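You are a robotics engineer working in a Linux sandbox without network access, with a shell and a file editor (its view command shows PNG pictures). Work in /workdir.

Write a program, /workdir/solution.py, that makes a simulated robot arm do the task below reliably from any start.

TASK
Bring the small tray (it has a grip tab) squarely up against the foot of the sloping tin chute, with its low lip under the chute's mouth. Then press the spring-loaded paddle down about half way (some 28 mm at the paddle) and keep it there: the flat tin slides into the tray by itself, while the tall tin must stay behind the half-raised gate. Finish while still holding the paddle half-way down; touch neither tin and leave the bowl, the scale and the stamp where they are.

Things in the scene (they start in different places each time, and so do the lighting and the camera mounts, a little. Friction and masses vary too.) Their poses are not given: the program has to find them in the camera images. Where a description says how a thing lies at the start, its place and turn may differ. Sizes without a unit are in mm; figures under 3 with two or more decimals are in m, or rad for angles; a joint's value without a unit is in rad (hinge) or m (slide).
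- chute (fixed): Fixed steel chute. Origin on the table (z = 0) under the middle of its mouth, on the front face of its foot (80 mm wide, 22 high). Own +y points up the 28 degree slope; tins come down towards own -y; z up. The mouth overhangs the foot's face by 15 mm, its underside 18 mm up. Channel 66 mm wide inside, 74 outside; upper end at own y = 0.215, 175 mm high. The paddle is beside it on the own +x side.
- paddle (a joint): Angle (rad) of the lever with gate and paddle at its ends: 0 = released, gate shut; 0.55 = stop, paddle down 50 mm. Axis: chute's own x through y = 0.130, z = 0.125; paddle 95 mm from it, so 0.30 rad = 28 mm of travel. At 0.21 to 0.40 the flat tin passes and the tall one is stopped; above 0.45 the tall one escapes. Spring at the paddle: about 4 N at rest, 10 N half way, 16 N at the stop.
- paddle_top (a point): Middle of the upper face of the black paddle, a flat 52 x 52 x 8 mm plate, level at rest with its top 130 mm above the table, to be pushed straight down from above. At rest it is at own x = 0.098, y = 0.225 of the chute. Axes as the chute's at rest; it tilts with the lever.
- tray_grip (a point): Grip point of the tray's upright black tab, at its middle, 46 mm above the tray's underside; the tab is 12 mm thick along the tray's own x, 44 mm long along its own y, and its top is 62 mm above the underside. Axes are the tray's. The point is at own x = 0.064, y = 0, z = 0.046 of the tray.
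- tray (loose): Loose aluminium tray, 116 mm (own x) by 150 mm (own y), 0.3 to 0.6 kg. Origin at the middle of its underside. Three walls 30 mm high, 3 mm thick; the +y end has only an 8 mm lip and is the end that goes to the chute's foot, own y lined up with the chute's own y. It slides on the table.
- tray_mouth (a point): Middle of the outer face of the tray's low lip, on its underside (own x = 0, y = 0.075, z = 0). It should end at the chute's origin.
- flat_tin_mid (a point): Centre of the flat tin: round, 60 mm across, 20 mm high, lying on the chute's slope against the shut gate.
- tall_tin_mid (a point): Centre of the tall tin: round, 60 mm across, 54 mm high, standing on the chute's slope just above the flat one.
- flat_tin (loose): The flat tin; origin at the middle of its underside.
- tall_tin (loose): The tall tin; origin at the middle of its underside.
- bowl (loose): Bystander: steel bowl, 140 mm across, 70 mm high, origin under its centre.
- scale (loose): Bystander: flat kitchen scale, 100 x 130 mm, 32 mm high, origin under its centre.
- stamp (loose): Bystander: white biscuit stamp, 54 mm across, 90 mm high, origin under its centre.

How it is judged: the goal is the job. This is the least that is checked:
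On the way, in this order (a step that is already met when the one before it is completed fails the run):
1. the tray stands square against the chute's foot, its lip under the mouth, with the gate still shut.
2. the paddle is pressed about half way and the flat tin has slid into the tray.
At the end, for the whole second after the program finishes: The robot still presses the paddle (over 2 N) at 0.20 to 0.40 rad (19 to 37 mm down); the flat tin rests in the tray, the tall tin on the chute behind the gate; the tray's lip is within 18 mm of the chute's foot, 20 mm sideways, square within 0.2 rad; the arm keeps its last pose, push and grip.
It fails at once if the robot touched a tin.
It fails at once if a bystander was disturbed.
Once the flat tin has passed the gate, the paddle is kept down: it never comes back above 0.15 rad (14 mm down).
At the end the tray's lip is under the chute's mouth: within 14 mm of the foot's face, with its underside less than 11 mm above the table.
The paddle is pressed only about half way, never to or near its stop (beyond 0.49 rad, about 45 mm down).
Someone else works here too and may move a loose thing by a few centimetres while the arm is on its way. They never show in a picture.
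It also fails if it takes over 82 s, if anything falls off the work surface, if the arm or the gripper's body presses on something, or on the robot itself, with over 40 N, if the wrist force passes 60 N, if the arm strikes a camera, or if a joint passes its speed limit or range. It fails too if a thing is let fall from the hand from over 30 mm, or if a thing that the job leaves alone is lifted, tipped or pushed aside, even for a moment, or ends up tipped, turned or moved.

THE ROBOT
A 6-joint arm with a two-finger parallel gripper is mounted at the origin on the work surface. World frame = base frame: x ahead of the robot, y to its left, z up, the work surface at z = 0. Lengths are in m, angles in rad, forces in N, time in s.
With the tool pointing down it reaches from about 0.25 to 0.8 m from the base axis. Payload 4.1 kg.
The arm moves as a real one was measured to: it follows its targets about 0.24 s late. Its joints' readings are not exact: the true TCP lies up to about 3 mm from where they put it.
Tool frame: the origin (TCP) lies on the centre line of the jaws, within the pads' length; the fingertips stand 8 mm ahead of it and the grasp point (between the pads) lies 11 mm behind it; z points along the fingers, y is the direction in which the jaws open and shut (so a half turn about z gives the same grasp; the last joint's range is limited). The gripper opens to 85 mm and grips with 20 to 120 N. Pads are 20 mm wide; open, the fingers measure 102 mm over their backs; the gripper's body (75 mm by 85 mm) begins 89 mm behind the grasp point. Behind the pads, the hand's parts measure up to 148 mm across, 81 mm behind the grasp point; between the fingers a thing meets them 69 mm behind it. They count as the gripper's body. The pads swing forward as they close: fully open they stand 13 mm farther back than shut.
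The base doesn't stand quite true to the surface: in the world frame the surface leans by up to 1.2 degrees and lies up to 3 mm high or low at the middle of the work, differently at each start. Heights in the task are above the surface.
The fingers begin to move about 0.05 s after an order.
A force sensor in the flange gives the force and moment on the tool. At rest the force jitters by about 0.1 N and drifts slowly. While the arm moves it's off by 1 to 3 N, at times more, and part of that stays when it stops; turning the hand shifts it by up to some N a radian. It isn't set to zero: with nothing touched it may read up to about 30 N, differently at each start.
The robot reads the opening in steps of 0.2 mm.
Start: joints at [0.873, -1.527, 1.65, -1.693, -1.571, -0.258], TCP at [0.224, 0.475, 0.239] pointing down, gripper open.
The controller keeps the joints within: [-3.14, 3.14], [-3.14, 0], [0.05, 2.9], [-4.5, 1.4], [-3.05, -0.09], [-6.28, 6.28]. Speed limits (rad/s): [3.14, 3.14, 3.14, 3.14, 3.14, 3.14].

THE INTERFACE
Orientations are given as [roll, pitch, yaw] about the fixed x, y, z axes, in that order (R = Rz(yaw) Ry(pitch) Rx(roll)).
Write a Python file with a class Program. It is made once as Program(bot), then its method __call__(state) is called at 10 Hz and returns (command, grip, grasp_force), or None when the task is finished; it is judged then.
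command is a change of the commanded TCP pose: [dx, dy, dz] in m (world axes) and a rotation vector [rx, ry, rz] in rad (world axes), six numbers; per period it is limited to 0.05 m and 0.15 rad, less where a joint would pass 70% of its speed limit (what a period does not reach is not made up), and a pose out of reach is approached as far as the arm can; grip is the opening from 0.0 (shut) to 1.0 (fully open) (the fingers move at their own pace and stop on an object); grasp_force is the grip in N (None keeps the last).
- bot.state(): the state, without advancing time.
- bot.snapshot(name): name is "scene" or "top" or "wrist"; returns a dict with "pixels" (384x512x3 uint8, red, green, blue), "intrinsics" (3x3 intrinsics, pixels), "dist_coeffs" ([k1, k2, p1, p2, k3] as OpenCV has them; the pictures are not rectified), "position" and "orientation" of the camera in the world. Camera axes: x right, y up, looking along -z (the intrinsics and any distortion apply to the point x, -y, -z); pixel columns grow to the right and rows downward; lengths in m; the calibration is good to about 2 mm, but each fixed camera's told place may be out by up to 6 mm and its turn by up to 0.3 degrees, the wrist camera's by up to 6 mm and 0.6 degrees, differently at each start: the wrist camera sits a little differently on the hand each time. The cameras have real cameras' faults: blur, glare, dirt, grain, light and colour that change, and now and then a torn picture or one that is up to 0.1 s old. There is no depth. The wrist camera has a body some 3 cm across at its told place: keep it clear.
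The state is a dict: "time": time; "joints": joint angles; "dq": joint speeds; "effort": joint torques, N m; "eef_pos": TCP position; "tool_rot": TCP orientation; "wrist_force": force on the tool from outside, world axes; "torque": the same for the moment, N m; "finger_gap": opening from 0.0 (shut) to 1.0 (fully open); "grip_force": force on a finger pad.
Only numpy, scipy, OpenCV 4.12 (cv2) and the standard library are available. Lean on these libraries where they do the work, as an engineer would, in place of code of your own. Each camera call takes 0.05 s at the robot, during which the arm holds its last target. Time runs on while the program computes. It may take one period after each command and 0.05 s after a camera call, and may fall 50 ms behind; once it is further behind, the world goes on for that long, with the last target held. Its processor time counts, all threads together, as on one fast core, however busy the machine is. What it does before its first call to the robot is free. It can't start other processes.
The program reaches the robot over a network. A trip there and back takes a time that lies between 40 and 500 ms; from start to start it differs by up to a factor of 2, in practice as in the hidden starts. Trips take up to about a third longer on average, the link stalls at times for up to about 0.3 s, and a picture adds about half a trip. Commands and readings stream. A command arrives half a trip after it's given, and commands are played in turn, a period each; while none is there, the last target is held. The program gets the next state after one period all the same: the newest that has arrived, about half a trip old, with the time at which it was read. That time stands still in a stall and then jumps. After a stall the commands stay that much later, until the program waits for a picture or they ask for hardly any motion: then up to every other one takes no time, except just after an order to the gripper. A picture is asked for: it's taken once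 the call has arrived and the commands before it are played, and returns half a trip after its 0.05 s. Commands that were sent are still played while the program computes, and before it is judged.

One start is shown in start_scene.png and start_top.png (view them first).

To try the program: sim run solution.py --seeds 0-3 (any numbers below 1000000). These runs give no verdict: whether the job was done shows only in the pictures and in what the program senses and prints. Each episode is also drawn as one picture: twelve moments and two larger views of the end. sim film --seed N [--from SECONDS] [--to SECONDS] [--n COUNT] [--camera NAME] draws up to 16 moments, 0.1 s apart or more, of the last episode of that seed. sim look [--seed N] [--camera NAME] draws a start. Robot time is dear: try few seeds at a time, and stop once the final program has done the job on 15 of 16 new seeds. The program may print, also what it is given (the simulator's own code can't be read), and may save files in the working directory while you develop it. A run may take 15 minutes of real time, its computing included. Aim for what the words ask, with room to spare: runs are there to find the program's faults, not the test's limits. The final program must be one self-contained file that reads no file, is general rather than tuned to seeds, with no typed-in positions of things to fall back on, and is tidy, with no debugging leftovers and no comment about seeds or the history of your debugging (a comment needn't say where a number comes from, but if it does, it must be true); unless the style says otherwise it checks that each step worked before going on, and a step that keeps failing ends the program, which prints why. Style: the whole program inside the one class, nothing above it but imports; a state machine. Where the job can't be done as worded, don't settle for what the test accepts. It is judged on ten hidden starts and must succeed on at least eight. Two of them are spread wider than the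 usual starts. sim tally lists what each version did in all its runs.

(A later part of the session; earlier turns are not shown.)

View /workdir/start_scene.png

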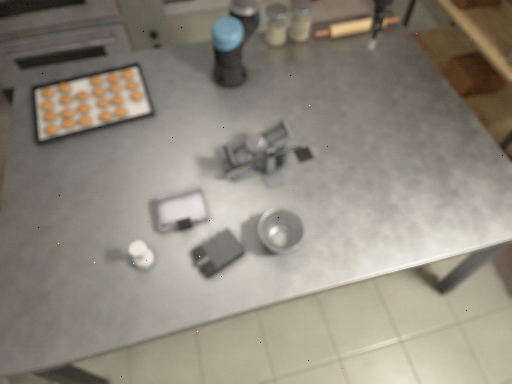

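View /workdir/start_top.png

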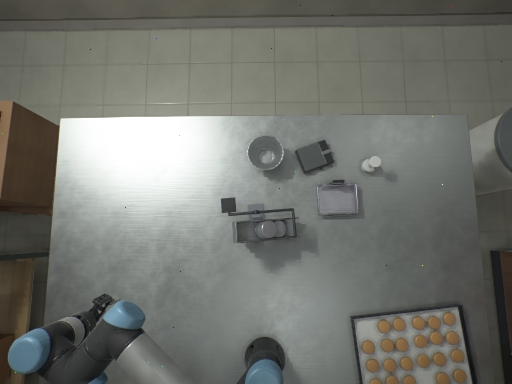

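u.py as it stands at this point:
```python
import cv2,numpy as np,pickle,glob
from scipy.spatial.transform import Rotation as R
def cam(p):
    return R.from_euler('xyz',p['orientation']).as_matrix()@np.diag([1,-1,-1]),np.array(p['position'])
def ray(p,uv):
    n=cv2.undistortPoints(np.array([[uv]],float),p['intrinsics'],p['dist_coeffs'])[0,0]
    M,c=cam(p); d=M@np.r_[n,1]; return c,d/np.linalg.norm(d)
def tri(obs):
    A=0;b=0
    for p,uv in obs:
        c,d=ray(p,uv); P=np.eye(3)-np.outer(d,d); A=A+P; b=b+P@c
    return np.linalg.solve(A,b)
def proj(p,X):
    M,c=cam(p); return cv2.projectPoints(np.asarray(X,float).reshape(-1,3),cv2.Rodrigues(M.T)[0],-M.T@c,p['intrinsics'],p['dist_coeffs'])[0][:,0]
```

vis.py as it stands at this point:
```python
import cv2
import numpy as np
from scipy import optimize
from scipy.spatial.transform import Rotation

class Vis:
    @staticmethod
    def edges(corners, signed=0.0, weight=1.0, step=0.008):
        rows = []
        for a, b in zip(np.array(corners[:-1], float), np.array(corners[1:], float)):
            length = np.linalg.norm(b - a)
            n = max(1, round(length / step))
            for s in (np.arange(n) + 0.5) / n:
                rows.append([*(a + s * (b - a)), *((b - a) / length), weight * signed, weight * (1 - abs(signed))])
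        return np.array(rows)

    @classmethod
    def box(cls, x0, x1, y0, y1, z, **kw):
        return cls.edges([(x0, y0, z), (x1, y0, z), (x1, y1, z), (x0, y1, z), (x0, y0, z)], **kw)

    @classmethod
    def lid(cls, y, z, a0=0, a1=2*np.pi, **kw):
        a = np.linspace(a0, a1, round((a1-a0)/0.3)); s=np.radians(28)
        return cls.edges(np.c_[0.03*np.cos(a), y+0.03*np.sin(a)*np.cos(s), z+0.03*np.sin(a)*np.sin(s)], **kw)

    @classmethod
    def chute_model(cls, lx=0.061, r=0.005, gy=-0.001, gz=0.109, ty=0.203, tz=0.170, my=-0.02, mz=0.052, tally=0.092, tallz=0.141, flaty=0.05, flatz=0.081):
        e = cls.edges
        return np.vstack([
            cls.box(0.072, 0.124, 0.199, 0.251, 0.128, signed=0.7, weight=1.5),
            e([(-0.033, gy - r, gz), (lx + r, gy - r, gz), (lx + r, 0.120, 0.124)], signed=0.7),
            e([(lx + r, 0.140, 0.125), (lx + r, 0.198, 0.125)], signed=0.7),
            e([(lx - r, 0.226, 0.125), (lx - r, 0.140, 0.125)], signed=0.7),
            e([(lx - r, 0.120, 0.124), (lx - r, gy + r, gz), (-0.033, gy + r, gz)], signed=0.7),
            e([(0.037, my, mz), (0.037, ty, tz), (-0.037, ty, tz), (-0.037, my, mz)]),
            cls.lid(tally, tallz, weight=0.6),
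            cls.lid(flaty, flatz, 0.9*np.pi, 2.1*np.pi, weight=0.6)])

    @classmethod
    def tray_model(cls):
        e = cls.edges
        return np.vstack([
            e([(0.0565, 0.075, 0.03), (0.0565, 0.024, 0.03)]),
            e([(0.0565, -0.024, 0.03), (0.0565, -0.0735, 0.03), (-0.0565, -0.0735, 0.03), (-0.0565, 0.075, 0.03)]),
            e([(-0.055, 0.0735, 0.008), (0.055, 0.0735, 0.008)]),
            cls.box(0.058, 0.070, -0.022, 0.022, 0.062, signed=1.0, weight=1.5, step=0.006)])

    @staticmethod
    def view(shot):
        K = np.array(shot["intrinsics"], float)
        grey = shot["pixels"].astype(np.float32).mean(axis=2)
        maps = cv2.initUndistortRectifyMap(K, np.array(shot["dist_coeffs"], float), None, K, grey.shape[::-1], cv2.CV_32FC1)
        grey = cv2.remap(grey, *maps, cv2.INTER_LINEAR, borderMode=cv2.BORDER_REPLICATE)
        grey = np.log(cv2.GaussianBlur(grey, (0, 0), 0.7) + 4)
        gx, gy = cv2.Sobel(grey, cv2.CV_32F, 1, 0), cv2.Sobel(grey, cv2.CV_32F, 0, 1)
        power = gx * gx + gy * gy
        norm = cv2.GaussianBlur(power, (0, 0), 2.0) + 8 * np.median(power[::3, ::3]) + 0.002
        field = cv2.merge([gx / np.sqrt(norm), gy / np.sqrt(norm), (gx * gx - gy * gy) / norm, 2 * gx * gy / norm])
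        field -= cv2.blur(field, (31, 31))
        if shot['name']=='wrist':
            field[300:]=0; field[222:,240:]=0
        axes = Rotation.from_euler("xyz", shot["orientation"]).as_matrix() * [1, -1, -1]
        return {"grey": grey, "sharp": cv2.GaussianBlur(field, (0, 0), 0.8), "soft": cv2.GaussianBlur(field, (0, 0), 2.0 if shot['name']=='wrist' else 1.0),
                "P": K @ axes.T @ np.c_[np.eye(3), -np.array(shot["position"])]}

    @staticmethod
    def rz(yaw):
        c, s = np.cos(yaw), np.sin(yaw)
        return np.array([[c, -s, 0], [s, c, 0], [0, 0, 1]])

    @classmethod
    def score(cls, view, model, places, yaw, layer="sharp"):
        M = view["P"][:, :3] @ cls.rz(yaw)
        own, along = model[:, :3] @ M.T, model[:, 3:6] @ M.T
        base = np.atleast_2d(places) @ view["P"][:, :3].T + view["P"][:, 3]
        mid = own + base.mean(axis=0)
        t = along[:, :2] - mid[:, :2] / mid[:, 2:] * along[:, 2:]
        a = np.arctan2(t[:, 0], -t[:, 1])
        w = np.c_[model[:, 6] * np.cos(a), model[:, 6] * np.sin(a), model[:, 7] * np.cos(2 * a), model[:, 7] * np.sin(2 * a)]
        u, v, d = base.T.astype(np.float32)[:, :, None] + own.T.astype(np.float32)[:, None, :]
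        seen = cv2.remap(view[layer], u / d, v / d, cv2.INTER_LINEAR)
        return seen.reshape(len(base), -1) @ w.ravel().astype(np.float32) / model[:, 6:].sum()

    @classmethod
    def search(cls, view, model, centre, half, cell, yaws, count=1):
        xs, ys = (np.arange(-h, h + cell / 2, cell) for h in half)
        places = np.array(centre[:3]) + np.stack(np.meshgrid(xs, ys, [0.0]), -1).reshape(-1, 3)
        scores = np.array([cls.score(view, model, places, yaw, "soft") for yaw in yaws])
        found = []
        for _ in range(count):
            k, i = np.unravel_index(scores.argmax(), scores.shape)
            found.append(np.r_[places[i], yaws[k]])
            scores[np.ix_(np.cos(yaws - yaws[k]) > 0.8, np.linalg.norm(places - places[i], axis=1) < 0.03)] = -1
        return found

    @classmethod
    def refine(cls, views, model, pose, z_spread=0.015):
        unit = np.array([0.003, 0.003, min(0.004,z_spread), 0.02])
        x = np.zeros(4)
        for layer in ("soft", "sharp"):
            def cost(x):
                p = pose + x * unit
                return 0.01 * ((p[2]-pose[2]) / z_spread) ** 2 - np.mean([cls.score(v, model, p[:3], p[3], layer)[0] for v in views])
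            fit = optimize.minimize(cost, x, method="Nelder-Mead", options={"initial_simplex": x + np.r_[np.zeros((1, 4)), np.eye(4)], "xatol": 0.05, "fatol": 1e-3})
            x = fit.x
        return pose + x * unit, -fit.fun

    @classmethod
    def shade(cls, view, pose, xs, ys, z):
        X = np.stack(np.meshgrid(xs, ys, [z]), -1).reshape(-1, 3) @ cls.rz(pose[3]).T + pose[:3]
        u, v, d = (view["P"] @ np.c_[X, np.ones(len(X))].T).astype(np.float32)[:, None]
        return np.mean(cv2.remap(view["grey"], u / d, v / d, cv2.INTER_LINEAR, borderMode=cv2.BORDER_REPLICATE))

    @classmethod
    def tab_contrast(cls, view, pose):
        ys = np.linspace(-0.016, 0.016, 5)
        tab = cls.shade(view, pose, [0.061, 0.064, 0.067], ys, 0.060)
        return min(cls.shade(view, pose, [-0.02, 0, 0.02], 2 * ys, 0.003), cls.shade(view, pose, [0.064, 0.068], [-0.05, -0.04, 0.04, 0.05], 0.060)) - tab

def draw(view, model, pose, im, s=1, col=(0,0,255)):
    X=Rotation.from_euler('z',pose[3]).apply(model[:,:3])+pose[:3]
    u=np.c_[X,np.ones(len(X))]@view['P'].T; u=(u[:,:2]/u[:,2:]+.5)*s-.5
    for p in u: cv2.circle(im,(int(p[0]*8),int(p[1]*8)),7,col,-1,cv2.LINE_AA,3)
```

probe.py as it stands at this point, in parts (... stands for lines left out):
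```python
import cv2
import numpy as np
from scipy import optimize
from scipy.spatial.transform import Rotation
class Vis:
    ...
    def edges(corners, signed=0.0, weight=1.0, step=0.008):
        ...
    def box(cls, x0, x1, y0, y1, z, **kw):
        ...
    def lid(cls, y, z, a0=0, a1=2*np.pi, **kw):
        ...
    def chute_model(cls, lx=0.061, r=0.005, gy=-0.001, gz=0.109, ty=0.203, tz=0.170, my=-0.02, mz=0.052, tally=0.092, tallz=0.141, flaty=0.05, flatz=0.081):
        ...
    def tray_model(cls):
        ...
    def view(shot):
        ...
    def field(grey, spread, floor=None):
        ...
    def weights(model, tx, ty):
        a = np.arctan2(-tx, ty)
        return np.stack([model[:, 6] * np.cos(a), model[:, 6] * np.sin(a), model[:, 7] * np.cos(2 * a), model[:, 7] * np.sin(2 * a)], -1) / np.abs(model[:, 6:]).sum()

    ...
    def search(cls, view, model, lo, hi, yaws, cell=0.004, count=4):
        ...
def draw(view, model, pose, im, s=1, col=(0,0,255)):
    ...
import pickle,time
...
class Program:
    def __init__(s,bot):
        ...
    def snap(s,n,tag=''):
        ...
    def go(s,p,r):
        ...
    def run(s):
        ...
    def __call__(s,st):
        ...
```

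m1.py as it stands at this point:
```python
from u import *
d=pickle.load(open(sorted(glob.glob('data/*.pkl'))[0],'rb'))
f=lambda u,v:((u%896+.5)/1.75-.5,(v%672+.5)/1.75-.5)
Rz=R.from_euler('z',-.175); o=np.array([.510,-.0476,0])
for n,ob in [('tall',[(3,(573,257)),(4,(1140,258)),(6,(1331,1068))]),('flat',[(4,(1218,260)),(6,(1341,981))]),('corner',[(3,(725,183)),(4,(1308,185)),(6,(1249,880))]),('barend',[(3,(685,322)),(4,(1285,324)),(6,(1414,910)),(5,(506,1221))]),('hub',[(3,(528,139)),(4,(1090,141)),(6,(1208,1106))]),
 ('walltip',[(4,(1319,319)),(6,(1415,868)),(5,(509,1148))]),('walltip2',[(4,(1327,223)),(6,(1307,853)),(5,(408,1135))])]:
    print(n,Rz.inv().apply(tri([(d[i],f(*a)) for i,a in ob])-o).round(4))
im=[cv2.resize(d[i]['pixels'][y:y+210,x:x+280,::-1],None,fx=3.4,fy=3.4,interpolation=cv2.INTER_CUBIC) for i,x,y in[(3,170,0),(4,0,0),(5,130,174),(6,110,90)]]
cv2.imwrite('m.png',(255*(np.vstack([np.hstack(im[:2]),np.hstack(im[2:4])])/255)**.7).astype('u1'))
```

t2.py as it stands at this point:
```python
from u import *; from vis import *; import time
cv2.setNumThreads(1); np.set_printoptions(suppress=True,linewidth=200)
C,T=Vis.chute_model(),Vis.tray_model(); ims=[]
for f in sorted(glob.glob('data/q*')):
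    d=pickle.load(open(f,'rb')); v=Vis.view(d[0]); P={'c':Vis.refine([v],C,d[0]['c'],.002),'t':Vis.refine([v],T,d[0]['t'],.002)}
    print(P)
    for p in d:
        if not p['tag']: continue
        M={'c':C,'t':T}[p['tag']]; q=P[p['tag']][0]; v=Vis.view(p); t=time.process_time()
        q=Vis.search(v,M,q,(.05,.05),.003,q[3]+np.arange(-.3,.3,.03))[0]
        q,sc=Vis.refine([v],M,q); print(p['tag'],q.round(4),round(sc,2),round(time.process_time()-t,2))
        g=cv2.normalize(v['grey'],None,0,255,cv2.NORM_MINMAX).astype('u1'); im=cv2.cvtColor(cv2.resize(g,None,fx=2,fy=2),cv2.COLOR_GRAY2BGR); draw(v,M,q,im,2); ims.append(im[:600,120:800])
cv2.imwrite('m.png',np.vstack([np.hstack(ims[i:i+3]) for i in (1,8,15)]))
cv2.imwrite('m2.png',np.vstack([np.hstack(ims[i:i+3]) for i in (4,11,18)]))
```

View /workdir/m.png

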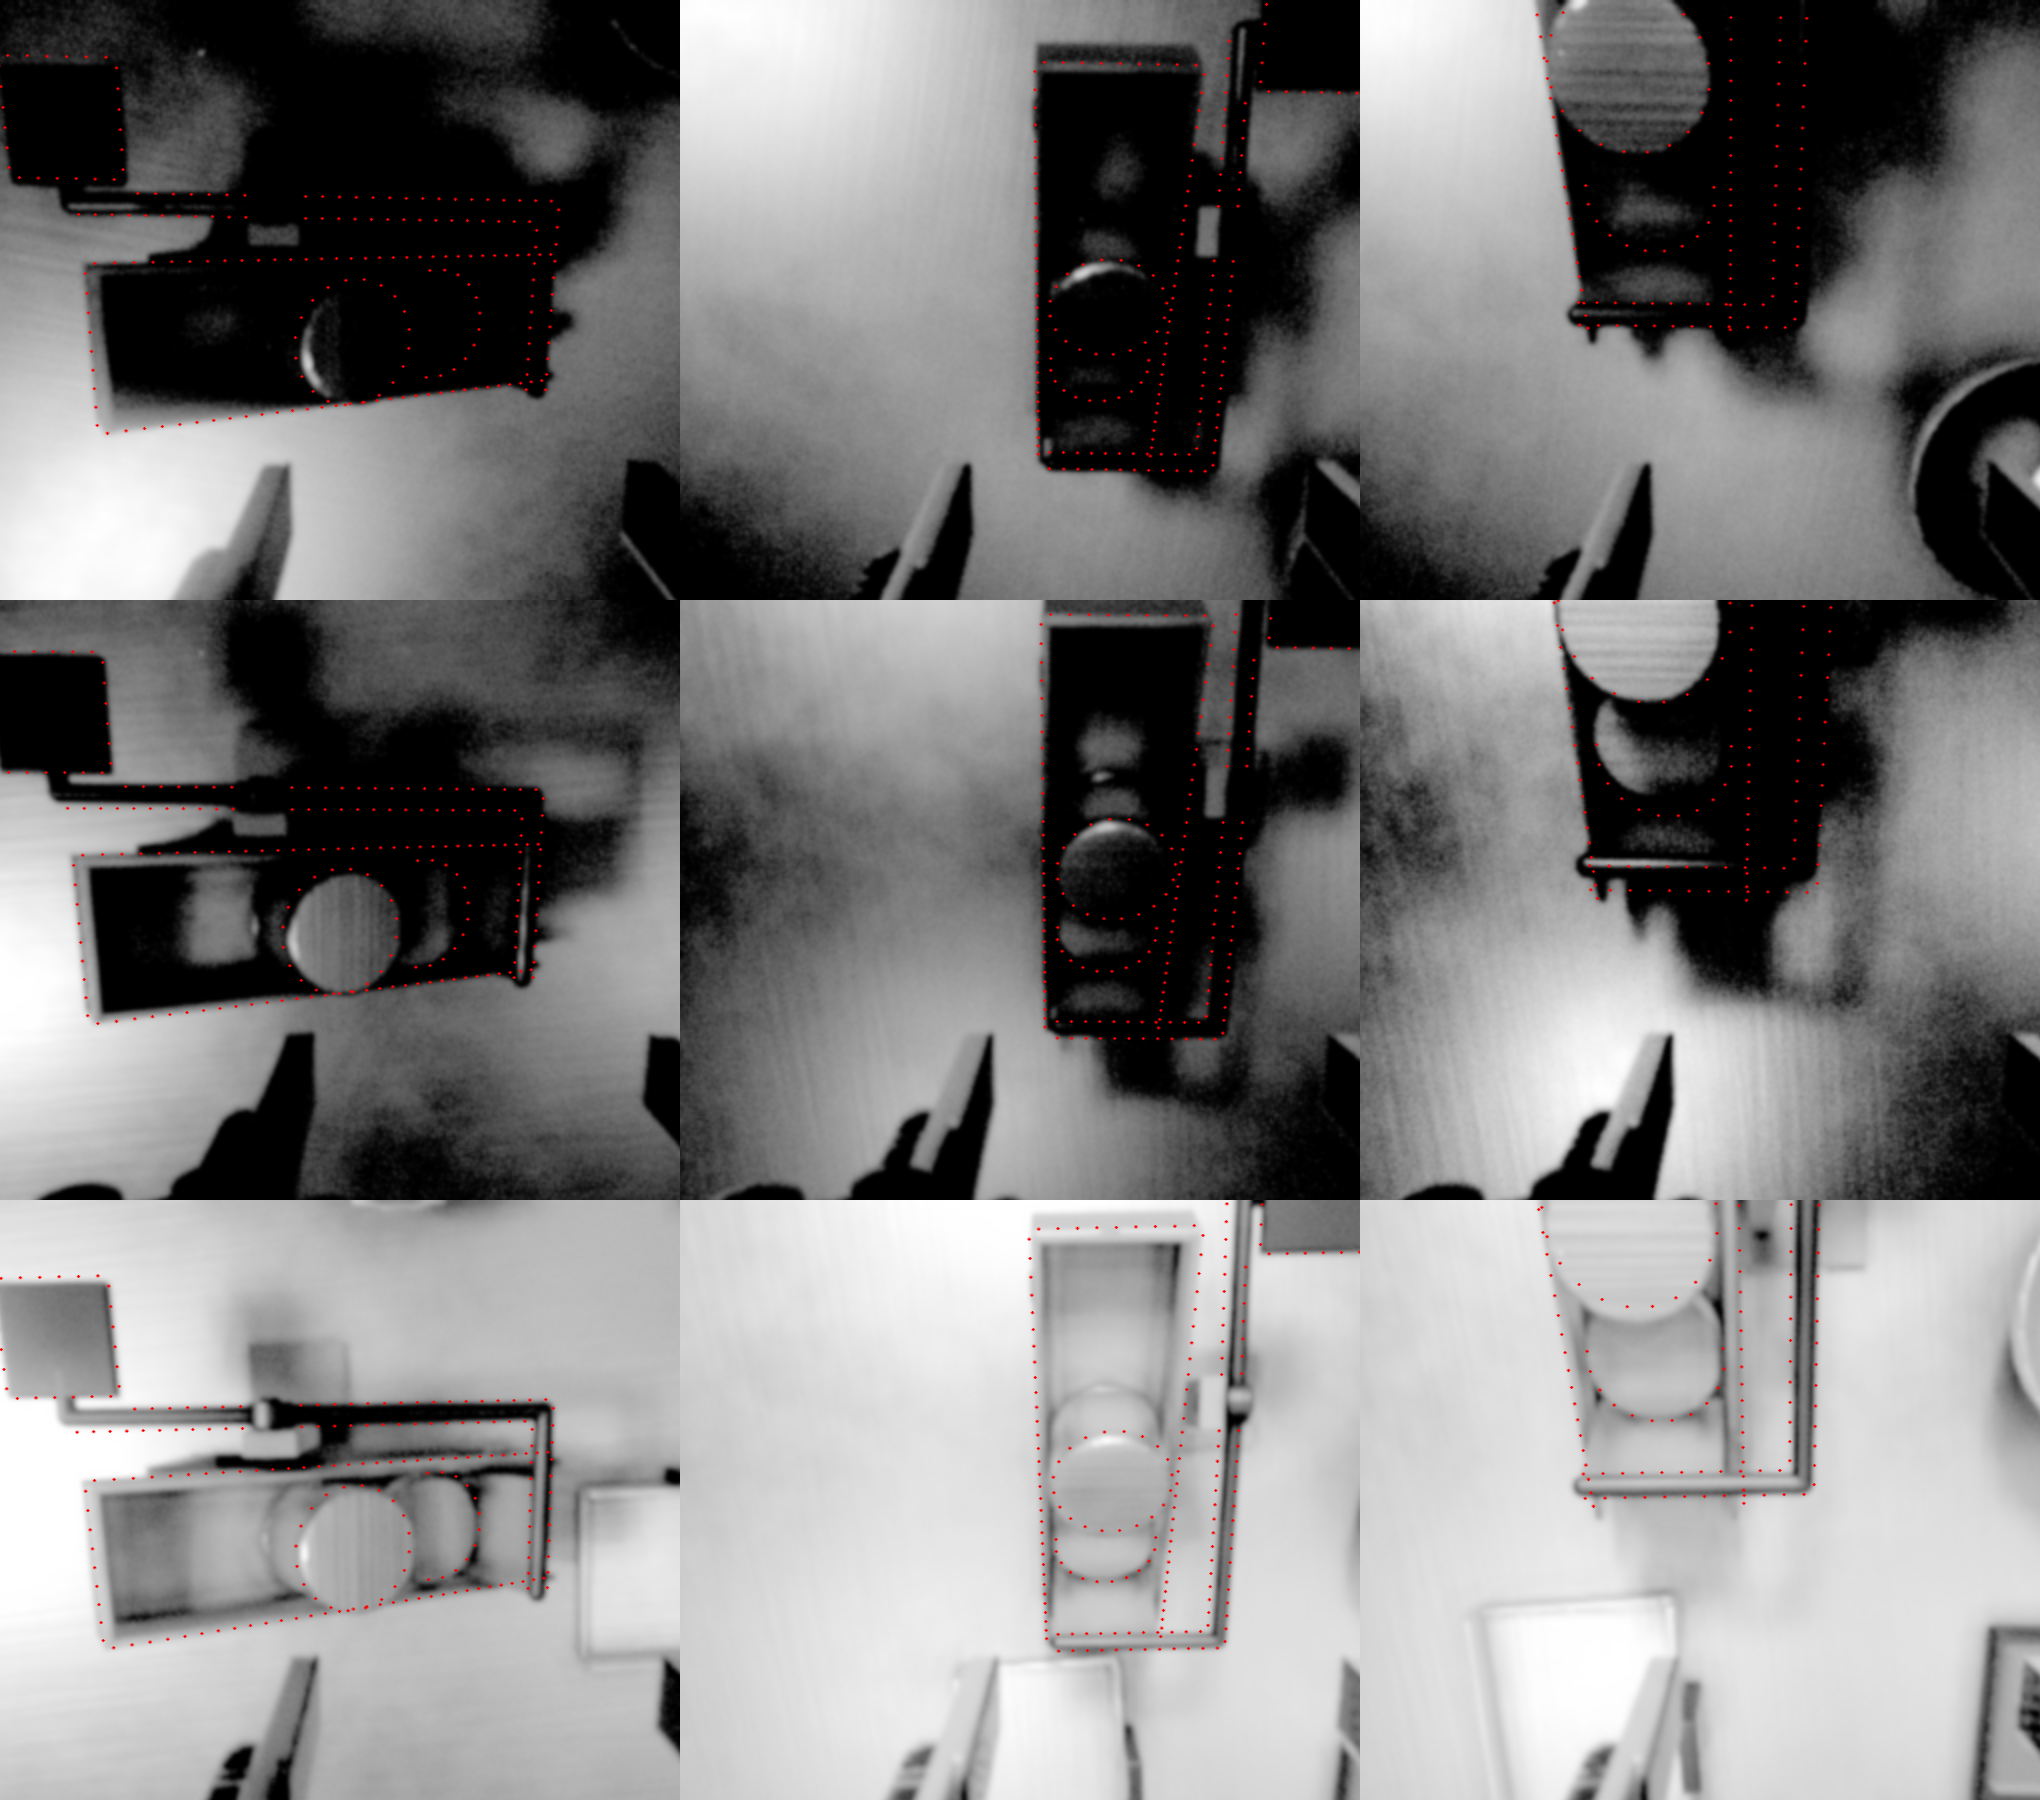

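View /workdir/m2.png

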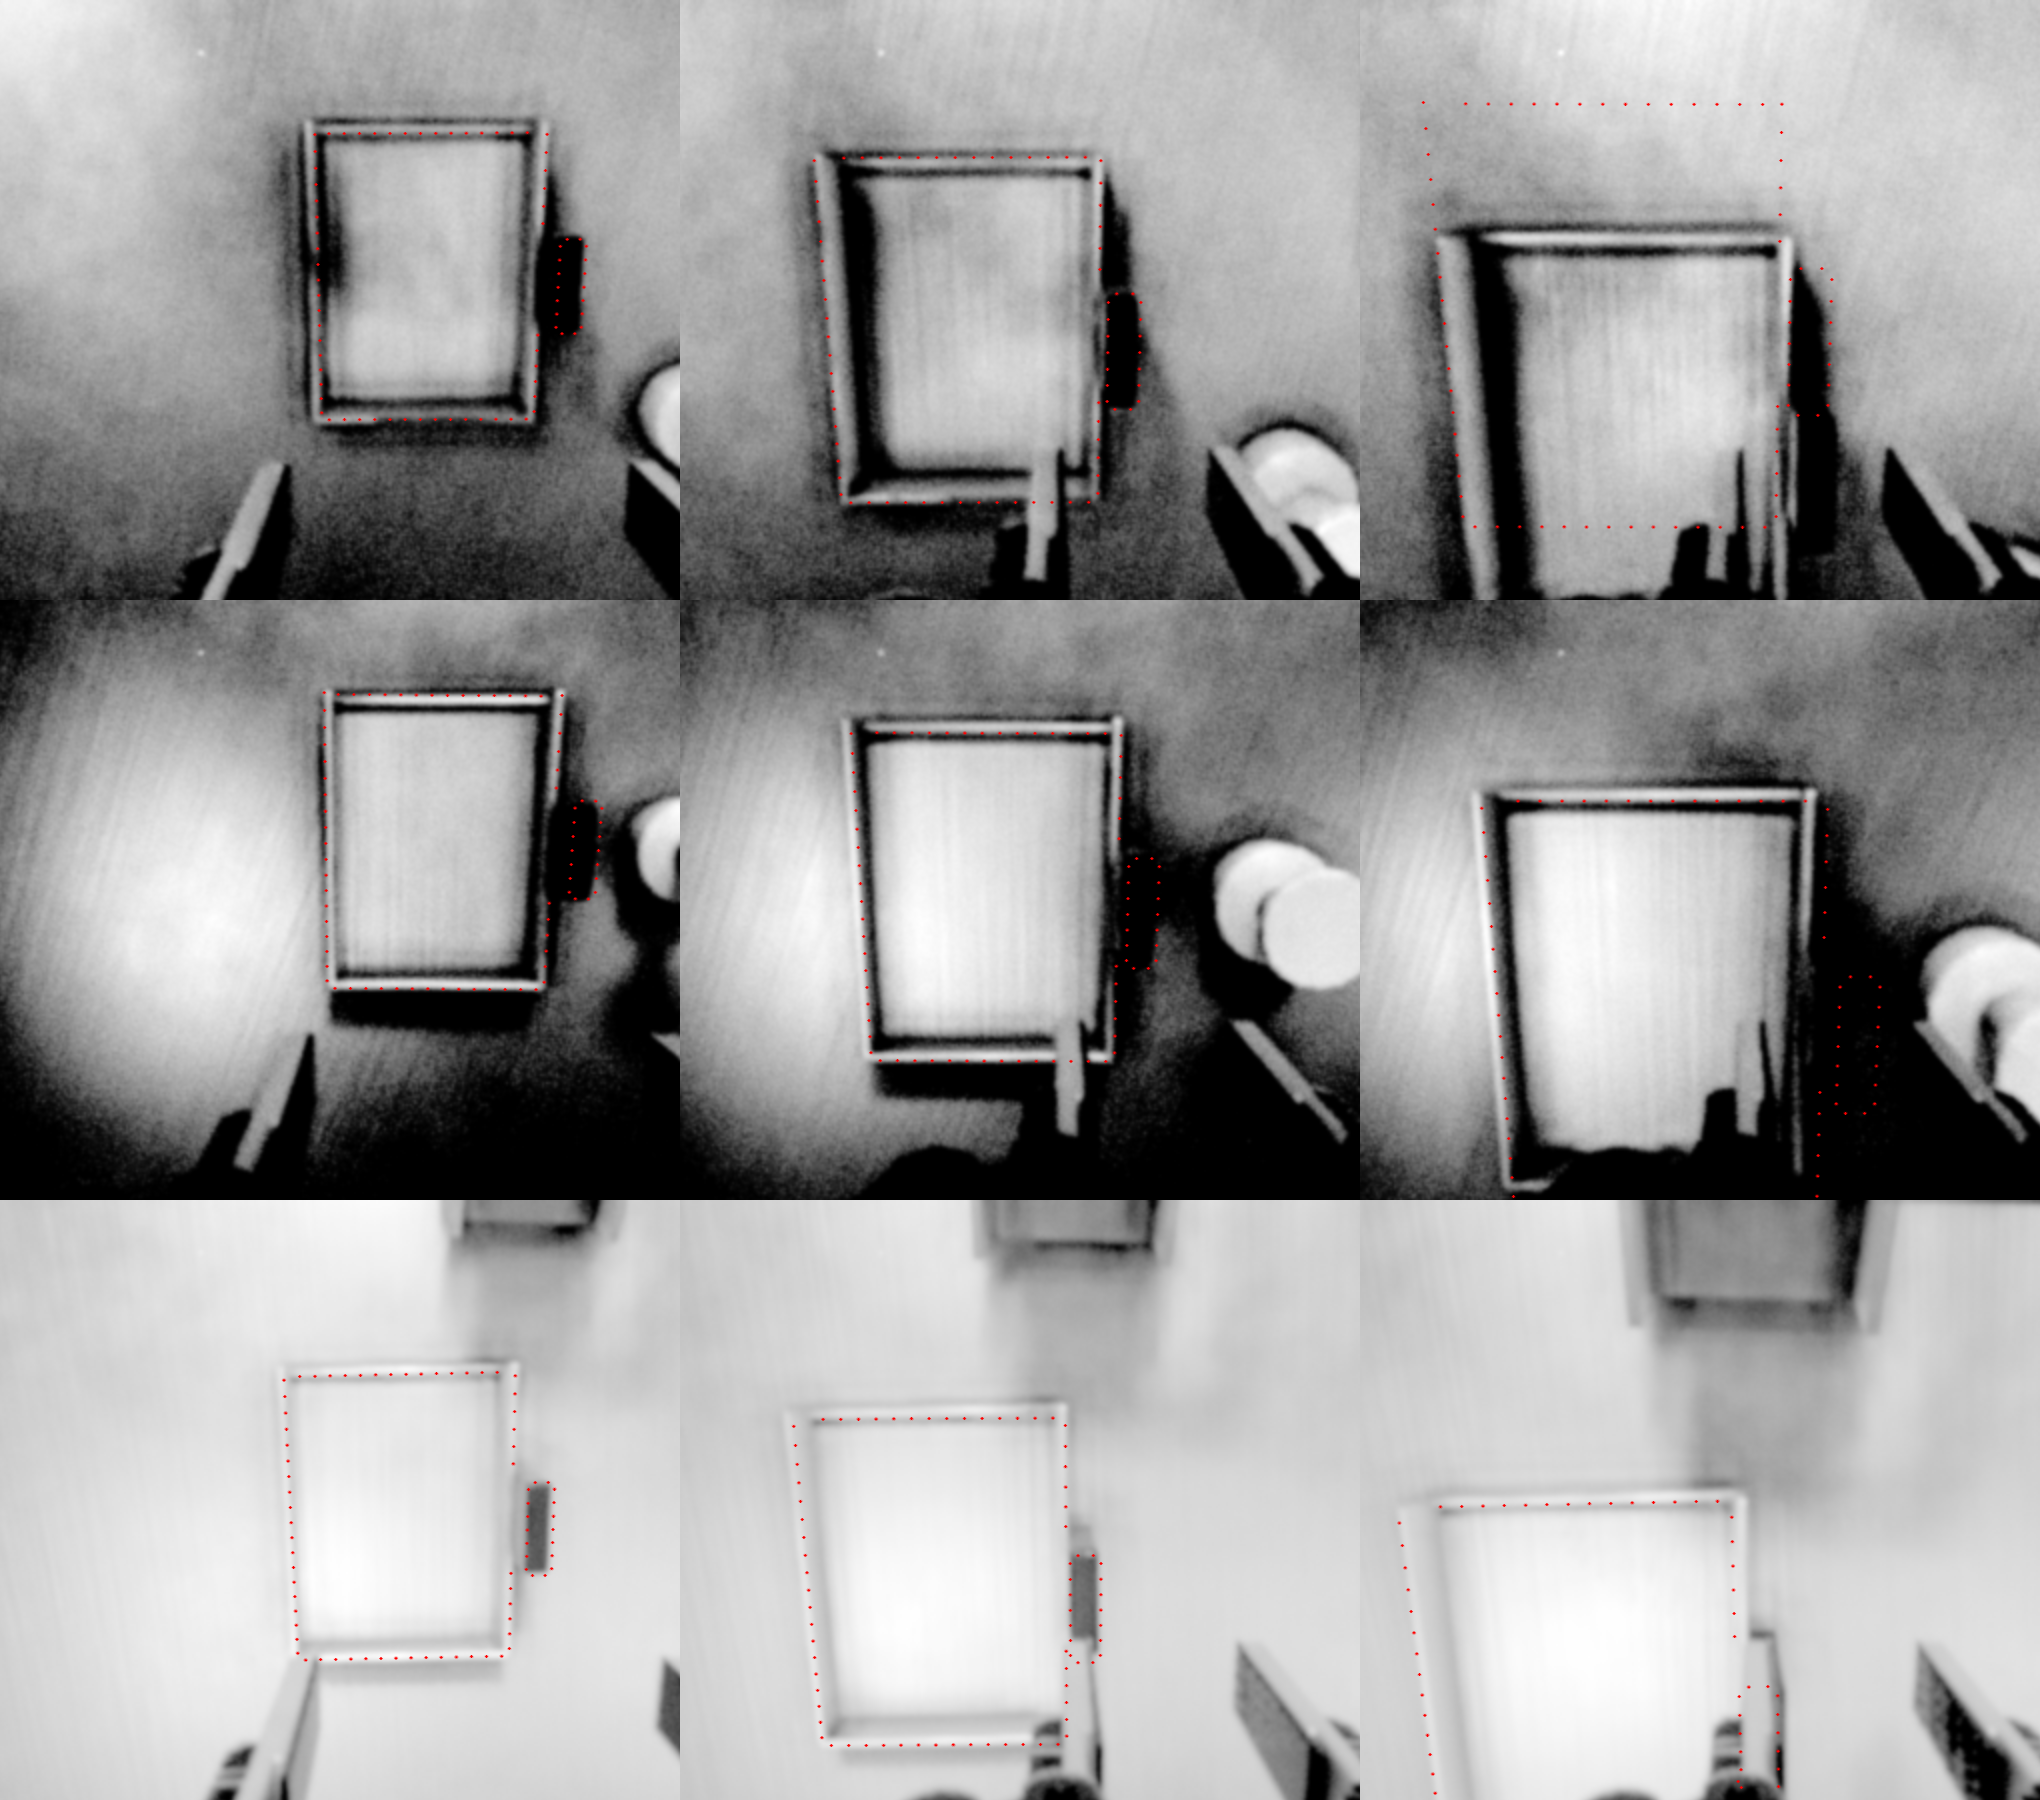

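```bash
cd /workdir; python3 - <<'E'
s=open('vis.py').read()
a=s.index('    @classmethod\n    def chute_model'); b=s.index('    @staticmethod\n    def view')
s=s[:a]+'''    @classmethod
    def chute_model(cls, lx=0.062, l2=0.063, r=0.004, gy=-0.001, gz=0.109, hz=.124, ty=0.203, tz=0.170, mz=0.052, tally=0.092, tallz=0.141, flaty=0.05, flatz=0.081,wx=.0365):
        e = cls.edges; my=-.02
        return np.vstack([
            cls.box(0.072, 0.124, 0.199, 0.251, 0.128, signed=0.7, weight=1.5),
            e([(-0.033, gy - r, gz), (lx + r, gy - r, gz), (lx + r, 0.120, hz)], signed=0.7),
            e([(l2 + r, 0.140, 0.125), (l2 + r, 0.198, 0.125)], signed=0.7),
            e([(l2 - r, 0.226, 0.125), (l2 - r, 0.140, 0.125)], signed=0.7),
            e([(lx - r, 0.120, hz), (lx - r, gy + r, gz), (-0.033, gy + r, gz)], signed=0.7),
            e([(wx, my, mz), (wx, ty, tz), (-wx, ty, tz), (-wx, my, mz)],step=.0082),
            cls.lid(tally, tallz, weight=0.6),
            cls.lid(flaty, flatz, 0.9*np.pi, 2.1*np.pi, weight=0.6)])

    @classmethod
    def tray_model(cls, ridge=False, h=.0018):
        e = cls.edges
        def rim(d, **kw):
            x, y = 0.0565 + d, 0.0735 + d
            return np.vstack([e([(x, 0.075, 0.03), (x, -y, 0.03), (-x, -y, 0.03), (-x, 0.075, 0.03)][::-1], **kw), e([(0.055, y, 0.008), (-0.055, y, 0.008)], **kw)])
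        tab = cls.box(0.058, 0.070, -0.022, 0.022, 0.062, signed=1.0, weight=1.5, step=0.006)
        if ridge: return np.vstack([rim(h, signed=-1, weight=.7), rim(-h, signed=1, weight=.7), rim(0, weight=.3), tab])
        return np.vstack([rim(0), tab])

'''+s[b:]
s=s.replace("model[:, 6:].sum()","np.abs(model[:, 6:]).sum()")
s=s.replace("grey = np.log(cv2.GaussianBlur(grey, (0, 0), 0.7) + 4)","grey = cv2.GaussianBlur(grey, (0, 0), 0.7); grey=np.log(grey+4) if shot['name']!='wrist' else np.sqrt(grey+1)/4")
s=s.replace("field[300:]=0; field[222:,240:]=0","field[290:]=0; field[222:,250:]=0").replace("2.0 if shot['name']=='wrist'","1.6 if shot['name']=='wrist'")
open('vis.py','w').write(s)
E
cat > t3.py <<'E'
from u import *; from vis import *; import inspect
cv2.setNumThreads(1); np.set_printoptions(suppress=True,linewidth=200)
V=[];P=[]
for f in sorted(glob.glob('data/*.pkl')):
    d=pickle.load(open(f,'rb'))
    for i,p in enumerate(d):
        if p.get('tag')=='c' or ('/p' in f and i in(3,4,6)):
            V.append(Vis.view(p)); q=d[0].get('c',np.array([.51,-.047,0,-.175]))
            P.append(Vis.search(V[-1],Vis.chute_model(),q,(.02,.02),.002,q[3]+np.arange(-.05,.05,.01))[0])
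par={k:v.default for k,v in inspect.signature(Vis.chute_model).parameters.items()}
for it in range(5):
    C=Vis.chute_model(**par); r=[Vis.refine([v],C,p) for v,p in zip(V,P)]; P=[x[0] for x in r]
    print(np.mean([x[1] for x in r]))
    def cost(x):
        C=Vis.chute_model(**dict(zip(par,x/1e3))); return -np.mean([Vis.score(v,C,p[:3],p[3])[0] for v,p in zip(V,P)])
    x=optimize.minimize(cost,np.array(list(par.values()))*1e3,method='BFGS',options={'eps':.1,'maxiter':30}).x
    par=dict(zip(par,x/1e3)); print({k:round(float(v),4) for k,v in par.items()})
for a,b in r: print(a.round(4),round(b,2))
E
sed -i 's/Vis.tray_model(); ims/Vis.tray_model(True); ims/; s/(.05,.05),.003/(.05,.05),.002/' t2.py
OMP_NUM_THREADS=1 python3 t3.py & OMP_NUM_THREADS=1 python3 t2.py > o2; wait; grep ^t o2
```

View /workdir/m2.png

```text
0.4922972761598821
{'lx': 0.0623, 'l2': 0.063, 'r': 0.0047, 'gy': -0.0009, 'gz': 0.109, 'hz': 0.124, 'ty': 0.2031, 'tz': 0.17, 'mz': 0.052, 'tally': 0.0919, 'tallz': 0.141, 'flaty': 0.05, 'flatz': 0.081, 'wx': 0.0365}
0.5335361882182768
{'lx': 0.0627, 'l2': 0.0632, 'r': 0.0049, 'gy': -0.0009, 'gz': 0.1089, 'hz': 0.1241, 'ty': 0.2034, 'tz': 0.17, 'mz': 0.052, 'tally': 0.0915, 'tallz': 0.1411, 'flaty': 0.0502, 'flatz': 0.081, 'wx': 0.0365}
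0.5478251977306691
{'lx': 0.063, 'l2': 0.0632, 'r': 0.005, 'gy': -0.0009, 'gz': 0.1087, 'hz': 0.1242, 'ty': 0.2037, 'tz': 0.1697, 'mz': 0.0522, 'tally': 0.0894, 'tallz': 0.1414, 'flaty': 0.0511, 'flatz': 0.0807, 'wx': 0.0365}
0.5622380618067907
{'lx': 0.063, 'l2': 0.0632, 'r': 0.005, 'gy': -0.0009, 'gz': 0.1087, 'hz': 0.1242, 'ty': 0.2037, 'tz': 0.1697, 'mz': 0.0522, 'tally': 0.0894, 'tallz': 0.1414, 'flaty': 0.0511, 'flatz': 0.0807, 'wx': 0.0365}
0.5624688247127672
{'lx': 0.0632, 'l2': 0.0634, 'r': 0.0049, 'gy': -0.001, 'gz': 0.1086, 'hz': 0.1243, 'ty': 0.2036, 'tz': 0.1694, 'mz': 0.0522, 'tally': 0.0891, 'tallz': 0.1411, 'flaty': 0.0523, 'flatz': 0.0806, 'wx': 0.0364}
[ 0.5072 -0.046   0.0061 -0.1872] 0.94
[ 0.5058 -0.0468  0.0028 -0.1909] 0.73
[ 0.5097 -0.0431  0.0045 -0.1836] 0.49
[0.5587 0.0868 0.0061 0.1815] 0.41
[0.5588 0.0865 0.0046 0.1829] 0.47
[0.5573 0.0787 0.0042 0.1774] 0.44
[0.5588 0.0791 0.0056 0.181 ] 0.2
[ 0.5065 -0.0321  0.0016 -0.0836] 0.54
[ 0.5066 -0.0323  0.0012 -0.0862] 0.62
[ 0.5031 -0.0258  0.0019 -0.0902] 0.54
[ 0.5051 -0.0303  0.0037 -0.097 ] 0.15
[ 0.5353 -0.0653  0.006  -0.0956] 0.88
[ 0.5351 -0.0656  0.0059 -0.0973] 0.85
[ 0.5392 -0.0596  0.0057 -0.0954] 0.78
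[ 0.5391 -0.0612  0.0054 -0.0915] 0.41
t [ 0.5103 -0.3583  0.0002  0.2337] 0.67 0.42
t [ 0.5108 -0.3582  0.0031  0.2341] 0.58 0.39
t [ 0.5111 -0.3581  0.0018  0.2381] 0.32 0.44
t [ 0.5501 -0.4048 -0.0086  0.37  ] 0.72 0.39
t [ 0.548  -0.398  -0.0073  0.3757] 0.31 0.35
t [ 0.5554 -0.4025  0.0061  0.3803] 0.35 0.38
t [ 0.4673 -0.2099  0.0026 -0.0515] 0.73 0.4
t [ 0.4671 -0.2104  0.0029 -0.0484] 0.75 0.45
t [ 0.4665 -0.2108  0.0019 -0.0463] 0.35 0.43
```

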